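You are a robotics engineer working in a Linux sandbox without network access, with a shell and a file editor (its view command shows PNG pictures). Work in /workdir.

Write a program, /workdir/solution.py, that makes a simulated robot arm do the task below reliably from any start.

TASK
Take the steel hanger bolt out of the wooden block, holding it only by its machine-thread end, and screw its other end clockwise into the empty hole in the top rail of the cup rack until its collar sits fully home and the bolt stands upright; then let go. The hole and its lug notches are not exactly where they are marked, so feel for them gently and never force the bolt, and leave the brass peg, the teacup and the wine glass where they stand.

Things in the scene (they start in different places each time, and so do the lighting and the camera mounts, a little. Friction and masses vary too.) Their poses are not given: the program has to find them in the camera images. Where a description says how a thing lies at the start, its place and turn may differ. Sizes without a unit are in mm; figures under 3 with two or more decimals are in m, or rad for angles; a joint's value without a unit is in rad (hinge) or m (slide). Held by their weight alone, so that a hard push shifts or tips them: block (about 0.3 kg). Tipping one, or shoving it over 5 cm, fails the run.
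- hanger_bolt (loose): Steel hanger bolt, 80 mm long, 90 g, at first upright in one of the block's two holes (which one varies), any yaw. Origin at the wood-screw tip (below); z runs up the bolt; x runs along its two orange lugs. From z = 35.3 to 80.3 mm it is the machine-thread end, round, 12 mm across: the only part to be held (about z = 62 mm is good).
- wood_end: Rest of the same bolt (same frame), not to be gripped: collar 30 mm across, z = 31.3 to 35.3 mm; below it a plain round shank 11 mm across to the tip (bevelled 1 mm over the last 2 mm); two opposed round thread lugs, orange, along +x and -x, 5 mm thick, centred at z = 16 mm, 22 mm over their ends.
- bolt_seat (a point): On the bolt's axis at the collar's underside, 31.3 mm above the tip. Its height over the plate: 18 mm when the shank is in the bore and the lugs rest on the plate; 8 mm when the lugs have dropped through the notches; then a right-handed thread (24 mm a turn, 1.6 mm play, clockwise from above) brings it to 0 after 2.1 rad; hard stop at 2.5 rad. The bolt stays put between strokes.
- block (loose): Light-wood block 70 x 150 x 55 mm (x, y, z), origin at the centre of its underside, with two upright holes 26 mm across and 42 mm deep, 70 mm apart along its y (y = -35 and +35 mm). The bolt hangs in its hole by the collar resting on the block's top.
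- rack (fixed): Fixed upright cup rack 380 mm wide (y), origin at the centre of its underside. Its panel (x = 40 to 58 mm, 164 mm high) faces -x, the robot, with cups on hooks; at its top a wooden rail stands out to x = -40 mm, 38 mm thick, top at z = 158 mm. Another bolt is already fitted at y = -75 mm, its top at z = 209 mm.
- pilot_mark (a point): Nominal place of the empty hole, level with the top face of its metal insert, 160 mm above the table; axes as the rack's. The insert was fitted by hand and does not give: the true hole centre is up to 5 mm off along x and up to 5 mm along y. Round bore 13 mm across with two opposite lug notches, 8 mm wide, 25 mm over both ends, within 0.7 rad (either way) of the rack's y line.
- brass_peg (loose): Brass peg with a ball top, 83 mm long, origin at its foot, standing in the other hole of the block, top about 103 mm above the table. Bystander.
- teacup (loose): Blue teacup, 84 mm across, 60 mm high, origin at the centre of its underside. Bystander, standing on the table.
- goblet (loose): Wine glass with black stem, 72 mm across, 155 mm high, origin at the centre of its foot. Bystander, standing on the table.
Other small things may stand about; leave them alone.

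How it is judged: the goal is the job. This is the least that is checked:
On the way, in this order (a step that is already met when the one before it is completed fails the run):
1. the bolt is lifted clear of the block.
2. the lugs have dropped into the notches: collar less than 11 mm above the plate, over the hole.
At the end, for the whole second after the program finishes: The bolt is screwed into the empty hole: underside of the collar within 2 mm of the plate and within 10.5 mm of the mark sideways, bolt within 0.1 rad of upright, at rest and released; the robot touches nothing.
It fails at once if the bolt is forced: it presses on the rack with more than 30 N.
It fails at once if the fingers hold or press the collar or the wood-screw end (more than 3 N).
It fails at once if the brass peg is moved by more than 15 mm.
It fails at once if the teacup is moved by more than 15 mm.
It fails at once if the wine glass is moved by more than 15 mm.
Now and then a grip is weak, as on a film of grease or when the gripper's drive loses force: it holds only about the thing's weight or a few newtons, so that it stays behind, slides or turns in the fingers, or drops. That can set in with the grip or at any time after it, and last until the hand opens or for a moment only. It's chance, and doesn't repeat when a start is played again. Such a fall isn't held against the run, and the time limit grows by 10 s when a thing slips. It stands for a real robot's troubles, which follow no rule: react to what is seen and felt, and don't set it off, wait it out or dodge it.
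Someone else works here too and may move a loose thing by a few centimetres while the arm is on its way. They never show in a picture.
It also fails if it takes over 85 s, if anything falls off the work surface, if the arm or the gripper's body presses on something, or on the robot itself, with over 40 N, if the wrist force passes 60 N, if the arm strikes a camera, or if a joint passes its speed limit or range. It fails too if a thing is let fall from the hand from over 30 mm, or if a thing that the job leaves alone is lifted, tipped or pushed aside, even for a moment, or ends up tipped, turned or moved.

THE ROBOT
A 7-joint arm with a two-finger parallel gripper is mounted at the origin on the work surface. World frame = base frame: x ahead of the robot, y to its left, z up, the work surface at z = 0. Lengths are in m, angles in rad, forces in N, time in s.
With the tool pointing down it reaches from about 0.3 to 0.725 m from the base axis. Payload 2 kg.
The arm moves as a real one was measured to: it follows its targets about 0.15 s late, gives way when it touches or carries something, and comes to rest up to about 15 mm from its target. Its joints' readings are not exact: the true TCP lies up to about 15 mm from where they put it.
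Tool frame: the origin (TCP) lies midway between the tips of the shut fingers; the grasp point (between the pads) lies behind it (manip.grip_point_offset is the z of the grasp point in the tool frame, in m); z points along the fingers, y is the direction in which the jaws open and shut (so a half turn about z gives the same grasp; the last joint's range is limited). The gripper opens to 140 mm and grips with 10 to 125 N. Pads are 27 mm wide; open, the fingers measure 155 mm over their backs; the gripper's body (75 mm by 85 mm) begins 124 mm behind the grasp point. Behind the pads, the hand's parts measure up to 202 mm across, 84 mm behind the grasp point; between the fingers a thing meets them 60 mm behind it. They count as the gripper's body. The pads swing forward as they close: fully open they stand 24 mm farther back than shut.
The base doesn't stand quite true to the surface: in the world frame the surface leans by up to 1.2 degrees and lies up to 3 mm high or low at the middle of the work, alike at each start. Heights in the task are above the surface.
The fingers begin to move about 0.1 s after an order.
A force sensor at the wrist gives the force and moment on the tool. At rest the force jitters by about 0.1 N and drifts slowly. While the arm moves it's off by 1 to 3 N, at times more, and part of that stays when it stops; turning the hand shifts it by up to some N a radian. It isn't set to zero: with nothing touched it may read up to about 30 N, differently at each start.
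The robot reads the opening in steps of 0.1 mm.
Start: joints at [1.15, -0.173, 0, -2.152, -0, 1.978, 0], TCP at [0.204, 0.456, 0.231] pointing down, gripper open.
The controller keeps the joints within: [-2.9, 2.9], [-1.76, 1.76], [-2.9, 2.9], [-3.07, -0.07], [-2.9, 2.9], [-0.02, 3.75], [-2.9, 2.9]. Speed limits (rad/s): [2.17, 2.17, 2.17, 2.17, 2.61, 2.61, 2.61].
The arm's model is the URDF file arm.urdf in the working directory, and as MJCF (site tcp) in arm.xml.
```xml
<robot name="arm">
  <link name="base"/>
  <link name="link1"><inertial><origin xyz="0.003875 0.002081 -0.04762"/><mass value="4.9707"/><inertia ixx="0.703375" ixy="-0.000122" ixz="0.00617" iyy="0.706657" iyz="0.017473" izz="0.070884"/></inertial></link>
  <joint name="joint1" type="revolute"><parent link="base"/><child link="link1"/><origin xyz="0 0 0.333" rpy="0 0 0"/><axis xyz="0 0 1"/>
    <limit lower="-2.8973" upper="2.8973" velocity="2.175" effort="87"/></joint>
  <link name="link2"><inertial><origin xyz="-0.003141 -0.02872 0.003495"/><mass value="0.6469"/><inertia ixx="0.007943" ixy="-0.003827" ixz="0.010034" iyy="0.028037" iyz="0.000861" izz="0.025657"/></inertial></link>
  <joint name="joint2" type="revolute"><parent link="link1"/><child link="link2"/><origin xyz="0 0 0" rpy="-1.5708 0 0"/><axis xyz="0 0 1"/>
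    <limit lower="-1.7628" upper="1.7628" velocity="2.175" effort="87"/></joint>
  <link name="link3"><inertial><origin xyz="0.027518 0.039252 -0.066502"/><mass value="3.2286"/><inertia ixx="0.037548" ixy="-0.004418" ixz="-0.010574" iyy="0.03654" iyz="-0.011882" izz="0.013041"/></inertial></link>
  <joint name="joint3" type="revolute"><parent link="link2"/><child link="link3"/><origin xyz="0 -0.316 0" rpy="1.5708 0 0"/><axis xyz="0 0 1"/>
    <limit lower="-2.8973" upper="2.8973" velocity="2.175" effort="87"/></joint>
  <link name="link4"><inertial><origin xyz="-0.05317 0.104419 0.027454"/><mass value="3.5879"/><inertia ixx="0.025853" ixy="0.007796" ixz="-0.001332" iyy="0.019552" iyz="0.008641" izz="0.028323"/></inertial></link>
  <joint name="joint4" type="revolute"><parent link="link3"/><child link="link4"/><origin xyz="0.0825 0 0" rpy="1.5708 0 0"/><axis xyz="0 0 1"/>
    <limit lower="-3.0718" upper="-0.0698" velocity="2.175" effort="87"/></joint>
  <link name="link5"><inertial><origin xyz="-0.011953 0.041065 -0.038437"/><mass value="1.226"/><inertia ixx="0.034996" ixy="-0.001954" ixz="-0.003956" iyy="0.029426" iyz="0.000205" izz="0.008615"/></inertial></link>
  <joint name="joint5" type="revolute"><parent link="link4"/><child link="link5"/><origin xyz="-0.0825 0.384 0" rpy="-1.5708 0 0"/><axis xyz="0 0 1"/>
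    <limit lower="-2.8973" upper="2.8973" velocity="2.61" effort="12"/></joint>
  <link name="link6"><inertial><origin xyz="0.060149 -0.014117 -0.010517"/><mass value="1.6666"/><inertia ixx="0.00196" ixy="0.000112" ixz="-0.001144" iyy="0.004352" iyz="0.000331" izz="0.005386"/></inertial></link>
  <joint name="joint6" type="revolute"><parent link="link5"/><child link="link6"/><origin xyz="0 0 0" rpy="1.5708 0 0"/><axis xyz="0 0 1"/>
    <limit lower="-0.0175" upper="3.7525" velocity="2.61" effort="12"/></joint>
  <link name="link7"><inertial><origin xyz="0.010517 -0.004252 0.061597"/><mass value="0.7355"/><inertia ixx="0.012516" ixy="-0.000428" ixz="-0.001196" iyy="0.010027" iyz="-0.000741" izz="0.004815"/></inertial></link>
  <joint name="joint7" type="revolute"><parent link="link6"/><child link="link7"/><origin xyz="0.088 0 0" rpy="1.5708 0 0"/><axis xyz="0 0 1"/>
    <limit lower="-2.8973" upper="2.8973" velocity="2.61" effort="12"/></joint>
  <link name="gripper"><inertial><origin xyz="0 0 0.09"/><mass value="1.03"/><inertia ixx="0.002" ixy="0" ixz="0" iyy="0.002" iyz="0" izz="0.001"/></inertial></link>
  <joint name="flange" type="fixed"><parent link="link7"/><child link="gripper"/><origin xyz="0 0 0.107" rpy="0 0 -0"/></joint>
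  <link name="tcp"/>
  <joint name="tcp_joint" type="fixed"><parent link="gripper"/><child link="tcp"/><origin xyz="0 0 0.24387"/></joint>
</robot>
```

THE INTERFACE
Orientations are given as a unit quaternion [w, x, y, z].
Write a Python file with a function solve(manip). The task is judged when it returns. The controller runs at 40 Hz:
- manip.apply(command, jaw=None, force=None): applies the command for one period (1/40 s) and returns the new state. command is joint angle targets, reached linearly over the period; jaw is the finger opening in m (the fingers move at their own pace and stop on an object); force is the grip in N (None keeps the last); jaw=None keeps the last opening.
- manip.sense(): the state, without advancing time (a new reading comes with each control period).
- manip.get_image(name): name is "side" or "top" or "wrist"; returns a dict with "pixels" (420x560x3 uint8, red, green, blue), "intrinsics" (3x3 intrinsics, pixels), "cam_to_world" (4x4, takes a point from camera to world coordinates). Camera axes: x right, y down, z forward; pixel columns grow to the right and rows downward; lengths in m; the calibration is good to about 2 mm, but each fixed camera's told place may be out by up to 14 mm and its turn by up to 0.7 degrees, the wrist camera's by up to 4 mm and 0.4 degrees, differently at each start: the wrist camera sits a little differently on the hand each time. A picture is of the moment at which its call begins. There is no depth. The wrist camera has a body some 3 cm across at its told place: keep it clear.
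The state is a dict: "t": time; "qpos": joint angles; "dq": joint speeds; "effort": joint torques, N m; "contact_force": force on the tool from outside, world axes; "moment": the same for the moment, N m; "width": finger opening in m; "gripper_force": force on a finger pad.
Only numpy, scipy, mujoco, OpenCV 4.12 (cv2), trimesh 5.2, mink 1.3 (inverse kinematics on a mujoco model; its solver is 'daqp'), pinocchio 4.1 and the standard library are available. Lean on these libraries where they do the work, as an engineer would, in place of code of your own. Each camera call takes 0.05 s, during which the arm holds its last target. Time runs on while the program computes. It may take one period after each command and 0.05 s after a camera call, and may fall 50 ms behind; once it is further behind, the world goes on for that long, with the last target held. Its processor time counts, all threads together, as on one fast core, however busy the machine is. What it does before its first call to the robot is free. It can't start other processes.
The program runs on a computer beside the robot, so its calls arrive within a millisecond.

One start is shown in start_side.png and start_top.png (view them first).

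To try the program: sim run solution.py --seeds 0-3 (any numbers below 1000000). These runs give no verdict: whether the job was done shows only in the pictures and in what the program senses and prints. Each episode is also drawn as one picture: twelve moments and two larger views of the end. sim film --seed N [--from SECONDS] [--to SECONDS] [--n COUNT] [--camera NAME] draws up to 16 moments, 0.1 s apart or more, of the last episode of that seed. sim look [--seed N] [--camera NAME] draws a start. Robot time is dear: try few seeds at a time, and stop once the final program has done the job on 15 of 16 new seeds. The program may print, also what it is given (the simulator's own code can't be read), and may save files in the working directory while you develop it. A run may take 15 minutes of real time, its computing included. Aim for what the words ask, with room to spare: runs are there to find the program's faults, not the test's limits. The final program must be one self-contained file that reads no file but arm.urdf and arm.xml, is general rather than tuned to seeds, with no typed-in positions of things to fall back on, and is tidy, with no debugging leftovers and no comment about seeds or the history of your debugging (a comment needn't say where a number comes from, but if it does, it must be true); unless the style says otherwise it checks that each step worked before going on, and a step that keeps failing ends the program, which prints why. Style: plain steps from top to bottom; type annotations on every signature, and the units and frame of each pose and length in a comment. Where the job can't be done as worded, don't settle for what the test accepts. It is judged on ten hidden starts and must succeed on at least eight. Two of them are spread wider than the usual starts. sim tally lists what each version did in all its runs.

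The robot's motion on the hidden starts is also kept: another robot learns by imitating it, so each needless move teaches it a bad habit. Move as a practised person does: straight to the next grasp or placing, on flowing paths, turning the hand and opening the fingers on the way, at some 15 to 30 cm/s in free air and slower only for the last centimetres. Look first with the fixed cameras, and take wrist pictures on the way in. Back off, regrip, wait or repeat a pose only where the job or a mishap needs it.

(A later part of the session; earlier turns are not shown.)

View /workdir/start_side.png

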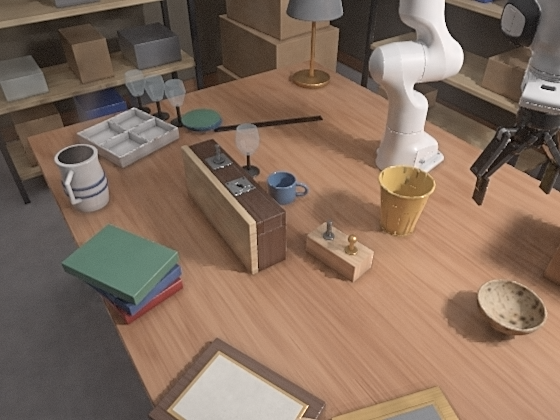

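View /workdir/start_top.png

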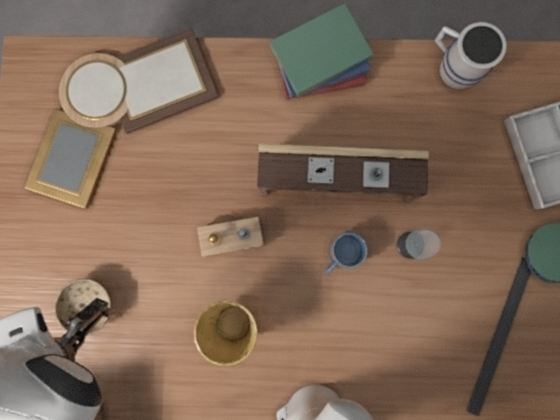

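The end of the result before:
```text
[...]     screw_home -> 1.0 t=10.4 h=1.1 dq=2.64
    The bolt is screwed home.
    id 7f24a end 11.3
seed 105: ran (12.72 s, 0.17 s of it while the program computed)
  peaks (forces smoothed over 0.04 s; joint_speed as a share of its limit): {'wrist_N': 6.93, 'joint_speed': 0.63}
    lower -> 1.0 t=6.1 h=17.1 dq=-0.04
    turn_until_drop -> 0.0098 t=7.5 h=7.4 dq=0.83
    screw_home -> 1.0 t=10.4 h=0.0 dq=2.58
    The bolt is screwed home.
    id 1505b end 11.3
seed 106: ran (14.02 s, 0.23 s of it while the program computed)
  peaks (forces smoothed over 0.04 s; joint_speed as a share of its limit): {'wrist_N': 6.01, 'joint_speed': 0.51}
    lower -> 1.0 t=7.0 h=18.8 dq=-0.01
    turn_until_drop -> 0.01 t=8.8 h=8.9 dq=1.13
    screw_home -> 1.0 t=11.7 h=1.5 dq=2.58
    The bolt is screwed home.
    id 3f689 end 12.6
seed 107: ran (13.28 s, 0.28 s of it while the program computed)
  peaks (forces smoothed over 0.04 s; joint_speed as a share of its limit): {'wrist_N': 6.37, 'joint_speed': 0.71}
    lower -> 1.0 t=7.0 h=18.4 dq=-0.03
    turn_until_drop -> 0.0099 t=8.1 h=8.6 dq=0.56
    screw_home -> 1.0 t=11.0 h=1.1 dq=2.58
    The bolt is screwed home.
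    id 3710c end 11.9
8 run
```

```bash
cd /workdir; cat solution.py | sed -n 1,470p
```

```bash
cd /workdir; sed -n '470,$p' solution.py; awk 'length>100' solution.py | wc -l
```

```text
"""Take the hanger bolt out of its block and screw it into the cup rack.

Lengths are in m, angles in rad, forces in N and times in s. Points are in the world (robot base)
frame unless a comment names another. A hand pose is [x, y, z, yaw, lean_x, lean_y]: the TCP in the
world frame, the heading of the tool's x axis, and a rotation vector that leans the downward hand.
"""
from collections import deque
from collections.abc import Callable, Sequence
from dataclasses import dataclass, replace
from typing import Any

import cv2
import mink
import mujoco
import numpy as np
from scipy.spatial.transform import Rotation

Array = np.ndarray

# The things. Heights on the bolt (m) count from its seat, the underside of the collar.
TIP_BELOW_SEAT = 0.0313
TOP_ABOVE_SEAT = 0.049
COLLAR_THICKNESS, COLLAR_RADIUS, STEM_RADIUS = 0.004, 0.015, 0.006
BLOCK_HALF = (0.035, 0.075)  # m, block frame, taken with +y towards the bolt
BLOCK_HEIGHT = 0.055  # m above the table
BLOCK_HOLE = np.array([0.0, 0.035, 0.0])  # m, block frame, from the centre of its top
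RACK_HOLE = np.array([0.0, 0.05, 0.0])  # m, rack frame, from the centre of the rail's top
PLATE_HALF = 0.028  # m, the square insert around the hole
PLATE_HEIGHT = 0.160  # m above the table
SEAT_ON_LUGS, SEAT_IN_NOTCHES = 0.018, 0.008  # m, seat above the plate
THREAD_LEAD = 0.024 / (2 * np.pi)  # m per rad
TURN_TO_HOME, TURN_TO_STOP = 2.1, 2.5  # rad from the notches

# The hand. Held this high, the fingertips stay off the collar even if the bolt slides up in them
# by the whole depth that it is screwed in.
GRIP_HEIGHT = 0.0235  # m, TCP above the seat
JAW_OPEN, JAW_WIDE = 0.045, 0.06  # m
GRIP = 25.0  # N
CARRY_CLEARANCE = 0.03  # m, bolt tip above the plate
TOUCH_FORCE = 2.5  # N
PRESS_DEPTH = 0.007  # m, how far below the hand it is aimed in order to lean on the bolt
SNUG_TORQUE, STUCK_TORQUE = 0.06, 0.1  # N m
WRIST_LIMIT, WRIST_WOUND = 2.8, -2.5  # rad, last joint: usable range; start of a screwing stroke

# The arm, as measured: its servo's springs and dampers, joint friction and reading errors.
PERIOD, LEAD = 0.025, 0.1  # s, control period; from a command to its effect
JOINT_SPRING = np.diag([40.0, 30, 50, 25, 35, 25, 10])  # N m/rad
JOINT_DAMPER = np.diag([4.0, 6, 5, 5, 3, 2, 1])  # N m s/rad
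FLANGE_SPRING = np.diag([750.0] * 3 + [15.0] * 3)  # N/m, N m/rad
FLANGE_DAMPER = np.diag([37.0] * 3 + [2.0] * 3)  # N s/m, N m s/rad
FRICTION = np.array([0.7, 1.1, 0.55, 0.9, 0.55, 0.8, 0.4])  # N m, the part that is compensated
SAG = np.array([0.0, -1.43, 0.0, 0.92, 0.0, 0.14, 0.03])  # N m
WRIST_DRAG = ([0.3, 1.3], [0.485, 0.42])  # rad/s, N m: the last joint turning clockwise, unloaded
WRIST_INERTIA = 0.029  # kg m^2
READING_ERROR = np.array([0.0, -0.001, 0.001, -0.008, 0.024, 0.003, -0.016])  # rad, true - read
TABLE_LEAN = np.array([-0.005, 0.013, 0.0])  # rad, rotation vector, world frame
UP = Rotation.from_rotvec(TABLE_LEAN).apply([0.0, 0.0, 1.0])  # the table's normal


class StepFailed(Exception):
    """A step kept failing, so the program ends."""


# ---------------------------------------------------------------------------------------- motion

def level(yaw: float, lean: Array = TABLE_LEAN) -> Array:
    """Axes, in the world frame, of a thing that stands on the table turned by yaw."""
    return (Rotation.from_rotvec(lean) * Rotation.from_rotvec([0.0, 0.0, yaw])).as_matrix()


def tool_axes(pose: Array) -> Array:
    """Tool axes in the world frame for a hand pose."""
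    return level(pose[3], TABLE_LEAN + [pose[4], pose[5], 0.0]) @ np.diag([1.0, -1.0, -1.0])


class Arm:
    """Follows a sum of overlapping minimum-jerk strokes, making up for lag and friction."""

    def __init__(self, manip: Any) -> None:
        self.manip = manip
        self.model = mujoco.MjModel.from_xml_path("arm.xml")
        self.data = mujoco.MjData(self.model)
        self.plan = mink.Configuration(self.model)
        self.reach_task = mink.FrameTask("tcp", "site", 1.0, 1.0)
        self.elbow_task = mink.PostureTask(self.model, cost=0.1 * np.eye(7)[2] + 1e-4)
        self.sense()
        self.plan.update(self.joints)
        self.elbow_task.set_target(self.joints)
        self.goal = np.r_[self.tool[:3, 3], np.arctan2(self.tool[1, 0], self.tool[0, 0]), 0.0, 0.0]
        lean = Rotation.from_matrix(self.tool[:3, :3] @ tool_axes(self.goal).T).as_rotvec()
        self.goal[4:] = lean[:2]
        self.strokes: list[tuple[float, float, Array]] = []  # start, duration, change of pose
        self.trim = SAG.copy()  # N m, integral term
        self.soft = False  # True: no position feedback, so the arm gives way in contact
        self.jaw: float | None = None  # m

    def sense(self) -> None:
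        self.state = self.manip.sense()
        self.time = self.state["t"]
        self.joints = self.state["qpos"] + READING_ERROR
        self.data.qpos[:] = self.joints
        mujoco.mj_forward(self.model, self.data)
        self.tool = np.eye(4)  # tool frame to world frame
        self.tool[:3, :3] = self.data.site("tcp").xmat.reshape(3, 3)
        self.tool[:3, 3] = self.data.site("tcp").xpos

    def pose_at(self, time: float) -> Array:
        pose = self.goal.copy()
        for start, duration, change in self.strokes:
            u = min(max((time - start) / duration, 0.0), 1.0)
            pose -= change * (1 - u**3 * (10 - 15 * u + 6 * u * u))
        return pose

    def joints_at(self, time: float) -> Array:
        pose = self.pose_at(time)
        rotation = mink.SO3.from_matrix(tool_axes(pose))
        self.reach_task.set_target(mink.SE3.from_rotation_and_translation(rotation, pose[:3]))
        for _ in range(2):
            change = mink.solve_ik(self.plan, [self.reach_task, self.elbow_task], 1.0, "daqp",
                                   damping=1e-5, limits=[])
            self.plan.integrate_inplace(change, 1.0)
        return self.plan.q.copy()

    def shift(self, change: Sequence[float], duration: float, delay: float = 0.0) -> None:
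        """Add a stroke that changes the leading entries of the hand pose."""
        full = np.r_[change, np.zeros(6 - len(change))]
        self.strokes.append((self.time + LEAD + delay, duration, full))
        self.goal = self.goal + full

    def move(self, goal: Sequence[float], duration: float = 0.0, delay: float = 0.0) -> float:
        """Add a stroke that ends at goal, no faster than is brisk. Returns its duration."""
        change = np.r_[goal, self.goal[len(goal):]] - self.goal
        distance = np.linalg.norm(change[:3])
        swing = np.arctan2(goal[1], goal[0]) - np.arctan2(self.goal[1], self.goal[0])
        turn = max(abs(change[3] - swing), np.linalg.norm(change[4:]) * 1.5)
        duration = max(duration, distance / 0.18, 2.4 * distance**0.5, turn, 1.3 * turn**0.5, 0.25)
        self.shift(change, duration, delay)
        return duration

    def halt(self, duration: float = 0.08) -> None:
        """Drop the strokes and brake to rest."""
        now = self.time + LEAD
        pose = self.pose_at(now)
        coast = (pose - self.pose_at(now - 1e-3)) / 1e-3 * duration / 1.875
        self.goal, self.strokes = pose + coast, [(now - duration, 2 * duration, 2 * coast)]

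    def time_left(self) -> float:
        return max((start + duration for start, duration, _ in self.strokes), default=0) - self.time

    def step(self, ahead: float = 0.0) -> None:
        """Run one control period."""
        self.sense()
        self.strokes = [s for s in self.strokes if s[0] + s[1] > self.time]
        lead = LEAD + ahead
        now, soon, before, target, after = (
            self.joints_at(self.time + t) for t in (0, PERIOD, lead - PERIOD, lead, lead + PERIOD))
        speed = (after - before) / (2 * PERIOD)
        inertia = np.zeros(7)
        mujoco.mj_mulM(self.model, self.data, inertia, (after - 2 * target + before) / PERIOD**2)
        jac = np.zeros((6, 7))
        flange = self.data.body("gripper")
        mujoco.mj_jac(self.model, self.data, jac[:3], jac[3:], flange.xpos, flange.id)
        spring = JOINT_SPRING + jac.T @ FLANGE_SPRING @ jac
        damper = JOINT_DAMPER + jac.T @ FLANGE_DAMPER @ jac
        error = np.zeros(7)
        if not self.soft:
            self.trim += 1.2 * PERIOD * spring @ np.clip(now - self.joints, -0.004, 0.004)
            error = now - self.joints + 0.06 * ((soon - now) / PERIOD - self.state["dq"])
        torque = inertia + damper @ speed + FRICTION * np.tanh((speed + 3 * error) / 0.003)
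        command = target + np.linalg.solve(spring, torque + self.trim) + 0.6 * error
        limits = self.model.jnt_range
        command = np.clip(command - READING_ERROR, limits[:, 0] + 0.02, limits[:, 1] - 0.02)
        self.manip.apply(command, jaw=self.jaw, force=GRIP)
        self.sense()

    def wait(self, duration: float) -> None:
        end = self.time + duration
        while self.time < end - 1e-6:
            self.step()

    def finish(self) -> None:
        self.wait(self.time_left())

    def heading(self, point: Array, wrist: float) -> float:
        """The yaw of the downward hand over point when the last joint stands at wrist."""
        return float(np.arctan2(point[1], point[0]) - wrist)


# ---------------------------------------------------------------------------------------- vision

@dataclass
class View:
    pixels: Array  # RGB
    intrinsics: Array
    pose: Array  # camera frame to world frame

    def project(self, points: Array) -> Array:
        image = (points - self.pose[:3, 3]) @ self.pose[:3, :3] @ self.intrinsics.T
        return image[..., :2] / image[..., 2:]

    def feature(self, weights: Sequence[float]) -> Array:
        """A smoothed mix of the colour channels."""
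        mix = self.pixels.astype(np.float32) @ np.float32(weights)
        return cv2.GaussianBlur(mix, (0, 0), 0.6)

    def blueness(self) -> Array:
        """High on steel and low on wood, in light or shade."""
        return np.log((self.feature((0, 0, 1)) + 20) / (self.feature((1, 0, 0)) + 20))


BRIGHTNESS = (0.0033, 0.0033, 0.0033)
TABLE, PALE_WOOD, DARK_WOOD = (150, 112, 88), (200, 170, 130), (100, 75, 68)  # RGB
STEEL, BRASS, INSERT, BLACK = (135, 140, 150), (140, 110, 55), (170, 170, 170), (20, 20, 20)
# Sketches from above: (centre x, centre y, half x, half y or None for a disc, colour), in m.
BLOCK_SKETCH = [(0, 0, *BLOCK_HALF, PALE_WOOD), (0, 0.035, 0.015, None, STEEL),
                (0, -0.035, 0.015, None, BRASS)]
RACK_SKETCH = [(0, 0, 0.04, 0.19, DARK_WOOD), (0.049, 0, 0.009, 0.19, PALE_WOOD),
               (0, -0.075, PLATE_HALF, PLATE_HALF, INSERT), (0, 0.05, PLATE_HALF, PLATE_HALF, INSERT)]
PLATE_SKETCH = [(0, 0, 0.04, 0.1, DARK_WOOD), (0, 0, PLATE_HALF, PLATE_HALF, INSERT),
                (0, 0, 0.007, None, BLACK)]


def fixed_view(manip: Any, name: str) -> View:
    image = manip.get_image(name)
    return View(image["pixels"], image["intrinsics"], image["cam_to_world"])


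def wrist_view(arm: Arm, mount: Array) -> View:
    """A wrist picture taken in passing. mount: camera frame to tool frame."""
    arm.step(ahead=PERIOD)
    return replace(fixed_view(arm.manip, "wrist"), pose=arm.tool @ mount)


def lab(rgb: Array) -> Array:
    return cv2.cvtColor(rgb, cv2.COLOR_RGB2LAB).astype(np.float32) * np.float32([1, 2.5, 2.5])


def search(view: View, sketch: list[tuple], windows: Sequence[tuple[float, float]], centre: Array,
           reach: float, yaws: Array, cell: float) -> tuple[Array, float]:
    """Where a sketch best matches the picture, on the level plane within reach of centre.

    windows: half sizes (m) of the parts of the sketch that are compared, the largest first.
    Returns [x, y, z, yaw] and the mean correlation.
    """
    halves = np.round(np.array(windows) / cell).astype(int)
    (nx, ny), n = halves[0], round(reach / cell)
    x, y = np.meshgrid(np.arange(-nx, nx + 1) * cell, np.arange(-ny, ny + 1) * cell)
    drawing = np.full((*x.shape, 3), TABLE, np.uint8)
    for cx, cy, a, b, colour in sketch:
        box = b is not None
        drawing[(abs(x - cx) < a) & (abs(y - cy) < b) if box else np.hypot(x - cx, y - cy) < a] = colour
    drawing = cv2.GaussianBlur(lab(drawing), (0, 0), 0.7)
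    colours = cv2.GaussianBlur(lab(view.pixels), (0, 0), 1.0)
    to_pixels = view.intrinsics @ np.linalg.inv(view.pose)[:3]
    best, best_score = np.zeros(4), -1.0
    for yaw in yaws:
        axes = level(yaw)[:, :2] * cell
        plane = np.vstack([np.c_[axes, centre - axes @ [n + nx, n + ny]], [0, 0, 1]])
        plan = cv2.warpPerspective(colours, to_pixels @ plane, (2 * (n + nx) + 1, 2 * (n + ny) + 1),
                                   flags=cv2.INTER_LINEAR | cv2.WARP_INVERSE_MAP)
        scores = 0.0
        for dx, dy in halves[0] - halves:
            inner = np.s_[dy:-dy or None, dx:-dx or None]
            scores += cv2.matchTemplate(plan[inner], drawing[inner], cv2.TM_CCOEFF_NORMED)
        _, score, _, at = cv2.minMaxLoc(scores / len(halves))
        if score > best_score:
            best, best_score = np.r_[centre + axes @ (np.array(at) - n), yaw], score
    return best, best_score


def polyline(corners: Sequence[Sequence[float]], spacing: float = 0.002) -> Array:
    """An outline: N x 2 x 3, each sample a point and a second one a little farther along."""
    sides = []
    for a, b in zip(np.array(corners[:-1]), np.array(corners[1:])):
        length = np.linalg.norm(b - a)
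        along = np.linspace(0.0015, length - 0.0015, int(length / spacing))
        sides.append(a + (along[:, None, None] + [[0], [1e-3]]) * (b - a) / length)
    return np.concatenate(sides)


def rectangle(x: float, y: float) -> Array:
    return polyline([(x, y, 0), (-x, y, 0), (-x, -y, 0), (x, -y, 0), (x, y, 0)])


def arc(radius: float, z: float, start: float, stop: float) -> Array:
    angles = np.arange(start, stop, 0.001 / radius)[:, None] + [0, 1e-3]
    return np.stack([radius * np.cos(angles), radius * np.sin(angles), np.full_like(angles, z)], -1)


def fit_edges(feature: Array, outline: Callable[[Array], Array], guess: Sequence[float],
              spread: Sequence[float], reaches: Sequence[int]) -> tuple[Array, float]:
    """Fit the parameters of an outline (in pixels) on whose left the feature is higher.

    spread: how far each parameter may lie from its guess; reaches: pixels searched in each round.
    Returns the parameters and the share of the outline that was found.
    """
    params, spread = np.array(guess, float), np.array(spread)
    for reach in reaches:
        points, onward = outline(params).transpose(1, 0, 2)
        left = (onward - points)[:, ::-1] * [1, -1]
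        left /= np.linalg.norm(left, axis=1, keepdims=True)
        steps = np.arange(-reach - 1, reach + 1.1, 0.5)
        grid = np.float32(points[:, None] + steps[:, None] * left[:, None])
        profile = cv2.remap(feature, grid, None, cv2.INTER_LINEAR, borderMode=cv2.BORDER_REPLICATE)
        rise, places = profile[:, 3:] - profile[:, :-3], (steps[3:] + steps[:-3]) / 2
        peak = 1 + np.argmax((rise * np.exp(-0.5 * (places / reach) ** 2))[:, 1:-1], axis=1)
        a, b, c = (rise[np.arange(len(peak)), peak + k] for k in (-1, 0, 1))
        offset = places[peak] + 0.5 * np.clip((a - c) / np.minimum(2 * (a - 2 * b + c), -1e-6), -1, 1)
        seen = b > 0.04
        slope = np.stack([((outline(params + 1e-3 * d)[:, 0] - points) * left).sum(1) * 1e3
                          for d in np.diag(spread)], axis=1)
        change = np.zeros(len(params))
        for scale in np.maximum(reach / np.array([1, 2, 4, 6]), 0.5):
            weight = 4 * seen / (1 + ((offset - slope @ change) / scale) ** 2) ** 2
            change = np.linalg.solve(slope.T @ (weight[:, None] * slope) + np.eye(len(params)),
                                     slope.T @ (weight * offset) - (params - guess) / spread)
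        params += change * spread
    return params, float(np.mean(seen & (abs(offset - slope @ change) < 1)))


def calibrate_wrist_camera(arm: Arm) -> Array:
    """The camera's pose in the tool frame, from the outline of the fully open pads."""
    arm.sense()
    view = fixed_view(arm.manip, "wrist")
    told = np.linalg.inv(told_tool(arm)) @ view.pose
    x, inner, outer, tip, heel = 0.01275, 0.07, 0.0764, -0.027, -0.057  # m, tool frame
    pad = polyline([(x, inner, heel), (x, inner, tip), (-x, inner, tip), (-x, outer, tip),
                    (-x, outer, heel)])
    pads = np.concatenate([pad, (pad * [1, -1, 1])[:, ::-1]])

    def mount(error: Array) -> Array:
        pose = told.copy()
        pose[:3, 3] += error[:3]
        pose[:3, :3] = Rotation.from_rotvec(error[3:]).as_matrix() @ told[:3, :3]
        return pose

    error, found = fit_edges(-view.feature(BRIGHTNESS), lambda e: replace(view, pose=mount(e)).project(pads),
                             np.zeros(6), [0.003] * 3 + [0.002] * 3, (12, 6, 3, 2))
    if found < 0.5:
        raise StepFailed("the finger pads are not where the wrist camera should see them")
    return mount(error)


def told_tool(arm: Arm) -> Array:
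    """Tool frame to world frame, by the uncorrected joint readings."""
    readings = mink.Configuration(arm.model, arm.state["qpos"])
    return readings.get_transform_frame_to_world("tcp", "site").as_matrix()


def survey(view: View) -> tuple[Array, Array]:
    """[x, y, z, yaw] of the block's top and of the empty hole, roughly, from the top camera."""
    axis = view.pose[:3, 2]

    def middle(height: float) -> Array:
        return view.pose[:3, 3] + axis * (height - view.pose[2, 3]) / axis[2]

    block, block_score = search(view, BLOCK_SKETCH, [(0.05, 0.09), (0.025, 0.065)],
                                middle(BLOCK_HEIGHT), 0.45, np.arange(24) * np.pi / 12, 0.007)
    rack, rack_score = search(view, RACK_SKETCH, [(0.07, 0.21), (0.04, 0.13)],
                              middle(PLATE_HEIGHT), 0.4, np.arange(-0.96, 1, 0.12), 0.009)
    if block_score < 0.4 or rack_score < 0.4:
        raise StepFailed("the top camera does not show both the block and the rack")
    return block, rack + np.r_[level(rack[3]) @ RACK_HOLE, 0]


def finger_mask(view: View, tool: Array) -> Array:
    """Where the fingers, opened to JAW_OPEN, cover the wrist picture."""
    finger = np.array([(-0.014, 0.021, -0.003), (-0.014, 0.031, -0.003), (-0.016, 0.036, -0.06),
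                       (-0.014, 0.06, -0.065), (-0.014, 0.065, -0.14), (0.016, 0.008, -0.12),
                       (0.014, 0.021, -0.003)])  # tool frame
    mask = np.zeros(view.pixels.shape[:2], np.uint8)
    for side in (1, -1):
        corners = view.project(finger * [1, side, 1] @ tool[:3, :3].T + tool[:3, 3])
        cv2.fillConvexPoly(mask, cv2.convexHull(np.int32(corners)), 1)
    return mask


def see_block(view: View, tool: Array, guess: Array) -> Array | None:
    """[x, y, z, yaw] of the block's top, which may have been moved since it was last seen."""
    fingers, shade = finger_mask(view, tool), view.feature(BRIGHTNESS)
    edges = rectangle(*BLOCK_HALF)

    def fit(start: Array) -> tuple[Array, float]:
        pixels = np.float32(view.project(edges[:, :1] @ level(start[3]).T + start[:3]))
        shown = edges[cv2.remap(fingers, pixels, None, cv2.INTER_NEAREST, borderValue=1)[:, 0] == 0]
        if len(shown) < 0.35 * len(edges):
            return start, 0.0
        pose, share = fit_edges(shade, lambda p: view.project(shown @ level(p[3]).T + p[:3]), start,
                                [0.01, 0.01, 0.003, 0.1], (8, 4, 2, 2))
        return pose, share if abs(pose[2] - guess[2]) < 0.012 else 0.0

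    block, found = fit(guess)
    if found < 0.85:
        colour = np.median(view.pixels[::10, ::10], axis=(0, 1)).astype(np.uint8)
        plain = replace(view, pixels=np.where(fingers[..., None], colour, view.pixels))
        rough, _ = search(plain, BLOCK_SKETCH, [(0.05, 0.09), (0.025, 0.065)], guess[:3], 0.08,
                          guess[3] + np.arange(-5, 6) * 0.1, 0.004)
        fits = [(block, found)] + [fit(rough + [0, 0, 0, turn]) for turn in (0, -0.09, 0.09)]
        block, found = max(fits, key=lambda pair: pair[1])
    return block if found > 0.7 else None


def see_standing_bolt(view: View, guess: Array) -> Array | None:
    """The seat of the upright bolt, at the height of guess and within some mm of it."""
    to_camera = view.pose[:3, 3] - guess
    axes = level(np.arctan2(to_camera[1], to_camera[0]))
    outline = np.concatenate([arc(COLLAR_RADIUS, 0, -1.3, 1.3),
                              arc(COLLAR_RADIUS, COLLAR_THICKNESS, 1.5, 2.4),
                              arc(COLLAR_RADIUS, COLLAR_THICKNESS, -2.4, -1.5),
                              arc(STEM_RADIUS, TOP_ABOVE_SEAT, 1.9, 4.4)])
    outward = outline * [1, 1, 0] / np.linalg.norm(outline[..., :2], axis=-1, keepdims=True)
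    blueness = view.blueness()
    (x, y, _), found = fit_edges(
        blueness, lambda p: view.project((outline + p[2] * outward + [*p[:2], 0]) @ axes.T + guess),
        [0, 0, 0], [0.003, 0.003, 0.0005], (8, 4, 2))
    probes = np.array([(x, y, TOP_ABOVE_SEAT), (x, y + 0.024, 0), (x, y - 0.024, 0)]) @ axes.T + guess
    top, *wood = (cv2.getRectSubPix(blueness, (3, 3), tuple(at)).mean() for at in view.project(probes))
    return guess + axes @ [x, y, 0] if found > 0.5 and top - min(wood) > 0.15 else None


def see_plate(view: View, guess: Array, wide: bool) -> Array | None:
    """[x, y, z, yaw] of the empty hole, midway between the four screw heads of its insert."""
    rough = guess
    if wide:
        rough, _ = search(view, PLATE_SKETCH, [(0.04, 0.045)], guess[:3], 0.06,
                          guess[3] + np.array([-0.08, 0, 0.08]), 0.002)
    head = arc(0.00265, 0, 0, 2 * np.pi)[:, ::-1]
    heads = np.concatenate([head + [x, y, 0] for x in (-0.022, 0.022) for y in (-0.022, 0.022)])
    plate, found = fit_edges(view.feature(BRIGHTNESS),
                             lambda p: view.project(heads @ level(p[3]).T + p[:3]),
                             rough, [0.004, 0.004, 0.001, 0.1], (4, 3, 2, 2))
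    return plate if found > 0.6 else None


def see_bolt_top(views: Sequence[View], plate: Array) -> Array:
    """The centre of the top face of the bolt that leans in the hole, relative to the hole.

    Of a grid of places, the one where all views show a smooth disc at the end of a rough stem.
    """
    clues = []
    for view in views:
        seen = see_plate(view, plate, wide=False)
        shade = view.feature(BRIGHTNESS)
        roughness = cv2.GaussianBlur(np.minimum(abs(cv2.Laplacian(shade, cv2.CV_32F)), 0.1), (0, 0), 1)
        clues.append((view, (plate if seen is None else seen)[:3], shade, roughness))
    angles = np.arange(16) * np.pi / 8
    rings = np.concatenate([r * np.c_[np.cos(angles), np.sin(angles)] for r in (0.003, 0.005, 0.007)])
    top = np.array([0, 0, TOP_ABOVE_SEAT + 0.008])
    for step, across, along in ((0.002, 11, 6), (0.0005, 4, 10)):
        grid = np.mgrid[-across:across + 1, -across:across + 1, -along:along + 1].reshape(3, -1).T
        tops = top + step * grid
        slopes = tops / tops[:, 2:]
        face = tops[:, None] + np.dstack([np.broadcast_to(rings, (len(tops), 48, 2)), -slopes[:, :2] @ rings.T])
        stem = tops[:, None] - slopes[:, None] * np.linspace(0.022, 0.042, 6)[:, None]
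        score = np.zeros(len(tops))
        for view, hole, shade, roughness in clues:
            pixels = np.float32(view.project(hole + np.hstack([face, stem])))
            inner, rim, outer = np.split(cv2.remap(shade, pixels[:, :48], None, cv2.INTER_LINEAR), 3, 1)
            rough = cv2.remap(roughness, pixels, None, cv2.INTER_LINEAR)
            score += (np.sqrt(abs(outer - rim)) - np.sqrt(abs(rim - inner))).mean(1)
            score += 3 * (rough[:, 48:].mean(1) - rough[:, :16].mean(1))
        top = tops[np.argmax(score)]
    return top


# ------------------------------------------------------------------------------ fetching the bolt

def holding(arm: Arm) -> bool:
    return 0.005 < arm.state["width"] < 0.016
```

```text


def close_hand(arm: Arm) -> bool:
    """Shut the fingers. True if they have the stem, and firmly."""
    arm.jaw = 0.0
    for _ in range(round(0.7 / PERIOD)):
        arm.step()
        if holding(arm) and arm.state["gripper_force"] > 0.7 * GRIP:
            return True
    return False


def rack_distance(points: Array, plate: Array) -> float:
    """The least level distance from points to the rack's footprint."""
    local = (points - plate[:3]) @ level(plate[3]) + RACK_HOLE
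    return np.linalg.norm(np.maximum(abs(local[:, :2] - [0.009, 0]) - [0.049, 0.19], 0), axis=1).min()


def grasp_yaw(seat: Array, block: Array, plate: Array) -> float:
    """Jaws across the block, away from the peg, unless the knuckles would come near the rack."""
    across = (block[3] + np.pi / 2) % np.pi
    knuckles = np.array([[x, y, 0] for x in (-0.02, 0.02) for y in (-0.065, 0.065)])  # tool frame
    yaws = [across + turn for turn in sorted(np.arange(-7, 8) * 0.2, key=abs)]
    yaws = [yaw for yaw in yaws if abs(yaw - np.arctan2(seat[1], seat[0])) < WRIST_LIMIT]
    return max(yaws, key=lambda yaw: min(rack_distance(seat + knuckles @ level(yaw).T, plate), 0.025))


def reach_bolt(arm: Arm, mount: Array, block: Array, plate: Array) -> tuple[Array, Array | None]:
    """Bring the open fingers around the bolt in the block, correcting by wrist pictures on the way.

    Returns the block's pose and the bolt's seat, or None for it if the bolt is not in the block.
    """
    seat = block[:3] + level(block[3]) @ BLOCK_HOLE
    arm.jaw = JAW_OPEN
    height = hover = TOP_ABOVE_SEAT + 0.025
    duration = arm.move([*seat[:2], arm.goal[2], grasp_yaw(seat, block, plate), 0, 0])
    arm.move(seat + UP * hover, delay=max(0.0, duration - 0.8))
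    arm.wait(duration - 0.75)
    blind = 0
    for _ in range(30):
        view = wrist_view(arm, mount)
        low = arm.tool[2, 3] < seat[2] + hover - 0.01  # from here on the fingers hide the block
        bolt = see_standing_bolt(view, seat) if low else None
        if bolt is None and (seen := see_block(view, arm.tool, block)) is not None:
            block, seat = seen, seen[:3] + level(seen[3]) @ BLOCK_HOLE
            bolt = see_standing_bolt(view, seat)
        blind = blind + 1 if bolt is None else 0
        if blind > 4:
            return block, None
        seat = seat if bolt is None else bolt
        miss = np.linalg.norm((seat + UP * height - arm.goal[:3])[:2])
        gap = seat + UP * GRIP_HEIGHT - arm.tool[:3, 3]
        if height == GRIP_HEIGHT and (miss > 0.008 or blind > 1):
            arm.halt()
            arm.move([*arm.goal[:2], seat[2] + hover])
            arm.finish()
            height = hover
        elif bolt is not None and np.linalg.norm(gap[:2]) < 0.0015 and abs(gap[2]) < 0.008:
            arm.move(seat + UP * GRIP_HEIGHT)
            return block, seat
        elif bolt is not None and height == hover and miss < 0.008 and arm.time_left() < 0.55:
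            arm.move(seat + UP * hover, 0.3)
            arm.move(seat + UP * GRIP_HEIGHT, 0.7)
            height = GRIP_HEIGHT
        else:
            yaw = grasp_yaw(seat, block, plate) if miss > 0.015 else arm.goal[3]
            arm.move([*(seat + UP * height), yaw], 0.3)
        arm.wait(0.175)
    raise StepFailed("could not centre the hand on the bolt")


def carry(arm: Arm, mount: Array, plate: Array, held: Array) -> Array | None:
    """Lift the bolt and bring it over the hole. held: its seat in the tool frame.

    Returns the hole's pose as the wrist camera sees it, or None if the bolt was lost on the way.
    """
    yaw = arm.heading(plate, WRIST_WOUND)

    def over_hole() -> Array:
        axes = tool_axes(np.array([0, 0, 0, yaw, 0, 0]))
        return plate[:3] + UP * (TIP_BELOW_SEAT + CARRY_CLEARANCE) - axes @ held

    def kept_for(duration: float) -> bool:
        end = arm.time + duration
        while arm.time < end and holding(arm):
            arm.step()
        return holding(arm)

    arm.move(arm.goal[:3] + UP * (over_hole()[2] - arm.goal[2]), 1.1)
    if not kept_for(0.55) or not kept_for(arm.move([*over_hole(), yaw]) - 0.65):
        return None
    arrival, sightings = arm.time + arm.time_left(), 0
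    for _ in range(10):
        seen = see_plate(wrist_view(arm, mount), plate, wide=sightings == 0)
        if seen is not None:
            plate, sightings = seen, sightings + 1
            arm.move(over_hole(), 0.35)
            if sightings > 1 and arm.time > arrival - 0.35:
                return plate
        if not kept_for(0.125):
            return None
    raise StepFailed("the wrist camera does not find the empty hole")


# ------------------------------------------------------------------------------------- screwing in

class Screwing:
    """The steps at the hole. Heights are the seat's above the plate, if the bolt has not slipped."""

    def __init__(self, arm: Arm, plate: Array, held: Array) -> None:
        self.arm = arm
        self.plate = plate  # [x, y, z, yaw] of the hole
        self.held = held  # the seat in the tool frame
        self.loads = deque([0.0] * 4, maxlen=4)  # N m, the latest torques against turning clockwise

    def height(self) -> float:
        return UP @ ((self.arm.tool @ np.r_[self.held, 1])[:3] - self.plate[:3])

    def press(self, rate: float = 0.0, feed: float = 0.03) -> None:
        """One period of leaning on the bolt with some 5 N while turning clockwise at rate (rad/s).

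        The hand follows it down at up to feed (m/s), but never as low as the collar can be.
        """
        arm = self.arm
        lowest = UP @ self.plate[:3] + SEAT_ON_LUGS + COLLAR_THICKNESS
        sink = UP @ arm.goal[:3] - max(UP @ arm.tool[:3, 3] - PRESS_DEPTH, lowest)
        arm.shift([*(-UP * np.clip(sink, 0, feed * PERIOD)), -rate * PERIOD], 0.2)
        speed = arm.state["dq"][6]
        arm.step()
        inertia = WRIST_INERTIA * (arm.state["dq"][6] - speed) / PERIOD
        self.loads.append(arm.state["effort"][6] - np.interp(speed, *WRIST_DRAG) - inertia)

    def resisted(self, torque: float) -> bool:
        return np.mean(self.loads) > torque and min(self.loads) > 0.7 * torque

    def can_turn(self) -> bool:
        return self.arm.joints[6] < WRIST_LIMIT - 0.1 and holding(self.arm)

    def settle(self) -> float:
        """Press without turning until the bolt has stopped sinking. Returns its height."""
        heights = [self.height()]
        while len(heights) < 7 or heights[-7] - heights[-1] > 0.0004:
            self.press()
            heights.append(self.height())
        return heights[-1]

    def ease_back(self) -> float:
        """Turn back a little, off the wall of the notches. Returns the bolt's height."""
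        self.arm.halt()
        for _ in range(16):
            self.press(-0.55 if self.arm.joints[6] > 0.1 - WRIST_LIMIT else 0.0)
        return self.settle()

    def lower(self, mount: Array) -> bool:
        """Lower the bolt into the bore, with a last look on the way. True if it came to bear."""
        arm = self.arm
        forces = [arm.state["contact_force"][2]]
        looked = False
        while self.height() > SEAT_IN_NOTCHES - 0.002 and holding(arm):
            clearance = self.height() - TIP_BELOW_SEAT
            if not looked and clearance < 0.022:
                looked, seen = True, see_plate(wrist_view(arm, mount), self.plate, wide=False)
                if seen is not None:
                    self.plate = seen
            aim = self.plate[:3] - arm.goal[:3] - tool_axes(arm.goal) @ self.held
            speed = 0.07 if clearance > 0.02 else 0.028  # m/s
            arm.shift(0.5 * (aim - UP * (UP @ aim)) - UP * speed * PERIOD, 0.2)
            arm.step()
            forces.append(arm.state["contact_force"][2])
            if len(forces) > 10 and min(forces[-2:]) - np.median(forces[-30:]) > TOUCH_FORCE:
                arm.halt()
                arm.soft = True
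                return True
        arm.halt()
        arm.soft = True
        return False

    def turn_until_drop(self, circle: bool) -> float:
        """Turn, and circle if the tip may be beside the bore, until the bolt sinks. Returns how far."""
        arm = self.arm
        top, start, began, eased, offset = self.height(), arm.joints[6], arm.time, 0, np.zeros(2)
        while (sunk := top - self.height()) < 0.004:
            if arm.joints[6] > start + np.pi + 0.5 or eased > 2 or not self.can_turn():
                break
            if circle and sunk < 0.001:
                t = arm.time - began
                spiral = min(0.002 * t, 0.008) * np.array([np.cos(5 * t), np.sin(5 * t)])
                arm.shift(spiral - offset, 0.15)
                offset = spiral
            self.press(0.3 if sunk > 0.0006 else 0.5 if circle else 0.9)
            top = max(top, self.height())
            if self.resisted(STUCK_TORQUE):
                self.ease_back()
                eased += 1
        arm.shift(-offset, 0.3)
        drop = top - self.settle()
        return drop

    def find_notches(self) -> bool:
        """Get the lugs through the notches. True if the bolt fell as far as they are deep."""
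        if self.height() > SEAT_ON_LUGS + 0.009:
            print("The bolt bears too high; feeling for the bore.")
            drop = self.turn_until_drop(circle=True)
            if drop < 0.004:
                raise StepFailed("the bolt does not go into the hole")
            if drop < 0.011:
                return drop > 0.0065  # it had slid down in the fingers and was in the bore already
        if self.height() < SEAT_IN_NOTCHES + 0.003:
            return True
        return 0.0065 < self.turn_until_drop(circle=False) < 0.0125

    def screw_home(self) -> bool:
        """Turn from the notches until snug. True if the bolt followed the thread all the way."""
        top, start, turned = self.height(), self.arm.joints[6], 0.0
        while turned < TURN_TO_STOP + 0.4 and self.can_turn():
            self.press(np.interp(turned, [0, 0.05, 1.8, 2.2], [0.8, 1.3, 1.3, 0.35]))
            turned = self.arm.joints[6] - start
            if abs(top - self.height() - min(turned * THREAD_LEAD, SEAT_IN_NOTCHES)) > 0.0035:
                break
            if self.resisted(SNUG_TORQUE if turned > TURN_TO_HOME else 1.5 * STUCK_TORQUE):
                return turned > TURN_TO_HOME
        return False

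    def tighten(self) -> bool:
        """Turn a bolt that is nearly home until it is snug."""
        end = self.arm.joints[6] + 1.8
        while self.arm.joints[6] < end and self.can_turn():
            self.press(0.35)
            if self.resisted(STUCK_TORQUE):
                return True
        return False

    def regrip(self, mount: Array) -> float:
        """Let go, look at the bolt, and close the jaws along its lean, which stands it upright.

        Returns the seat's height above the plate.
        """
        arm, hole = self.arm, self.plate[:3]
        arm.halt()
        arm.jaw = JAW_WIDE
        arm.move(arm.tool[:3, 3])
        arm.wait(0.3)
        arm.soft = False
        sweep = 1.8 if arm.joints[6] > WRIST_WOUND + 1.6 else -1.8
        duration = arm.move([*(hole + UP * (SEAT_ON_LUGS + GRIP_HEIGHT)), arm.goal[3] + sweep])
        views = []
        for share in (0.15, 0.2, 0.15, 0.15, 0.2):
            arm.wait(share * duration)
            views.append(wrist_view(arm, mount))
        top = see_bolt_top(views, self.plate)
        height = np.linalg.norm(top) - TOP_ABOVE_SEAT
        yaw = arm.heading(hole, WRIST_WOUND)
        if np.linalg.norm(top[:2]) > 0.002:
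            yaw -= (yaw - np.arctan2(top[1], top[0]) + np.pi / 2) % np.pi
        arm.move([*(hole + UP * (max(height, 0) + GRIP_HEIGHT)), yaw])
        arm.finish()
        close_hand(arm)
        if not holding(arm):
            raise StepFailed("the bolt is no longer standing in the hole")
        self.held = np.array([0, 0, GRIP_HEIGHT])
        arm.soft = True
        return self.settle()

    def let_go(self) -> None:
        arm = self.arm
        arm.halt()
        arm.jaw = JAW_OPEN
        arm.wait(0.1)
        arm.move(arm.tool[:3, 3] + UP * 0.06, 0.7)
        arm.wait(0.2)
        arm.soft = False
        arm.finish()


# ---------------------------------------------------------------------------------------- the job

def do_job(manip: Any) -> None:
    # 1. Calibrate the wrist camera and find the block and the rack from above.
    arm = Arm(manip)
    mount = calibrate_wrist_camera(arm)
    block, plate = survey(fixed_view(manip, "top"))
    arm.sense()

    # 2. Take the bolt out of the block and carry it over the hole; try again if it stays behind.
    for _ in range(4):
        block, seat = reach_bolt(arm, mount, block, plate)
        if seat is None:
            raise StepFailed("the bolt is not standing in the block")
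        if close_hand(arm):
            held = np.linalg.solve(arm.tool, np.r_[seat, 1])[:3] * [1, 0, 1]  # seat, tool frame
            plate[2] += UP @ (block[:3] - plate[:3]) + PLATE_HEIGHT - BLOCK_HEIGHT
            hole = carry(arm, mount, plate, held)
            if hole is not None:
                break
        print("The fingers did not keep hold of the bolt.")
        arm.halt(0.25)
        arm.jaw = JAW_OPEN
        arm.wait(0.3)
    else:
        raise StepFailed("could not keep hold of the bolt")
    screwing = Screwing(arm, hole, held)

    # 3. Drop the lugs through the notches and screw the bolt home.
    home = screwing.lower(mount) and screwing.find_notches() and screwing.screw_home()

    # 4. If it did not follow the hand, grip it afresh and go on from where it stands.
    for _ in range(4):
        if not home:
            print("The bolt did not follow the hand; gripping it afresh.")
            if screwing.regrip(mount) < SEAT_IN_NOTCHES / 2:
                home = screwing.tighten()
            else:
                home = screwing.find_notches() and screwing.screw_home()

    # 5. Let go.
    screwing.let_go()
    if not home:
        raise StepFailed("the bolt never came snug")


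def solve(manip: Any) -> None:
    cv2.setNumThreads(1)
    try:
        do_job(manip)
        print("The bolt is screwed home.")
    except StepFailed as reason:
        print(f"Stopped: {reason}.")
14
```

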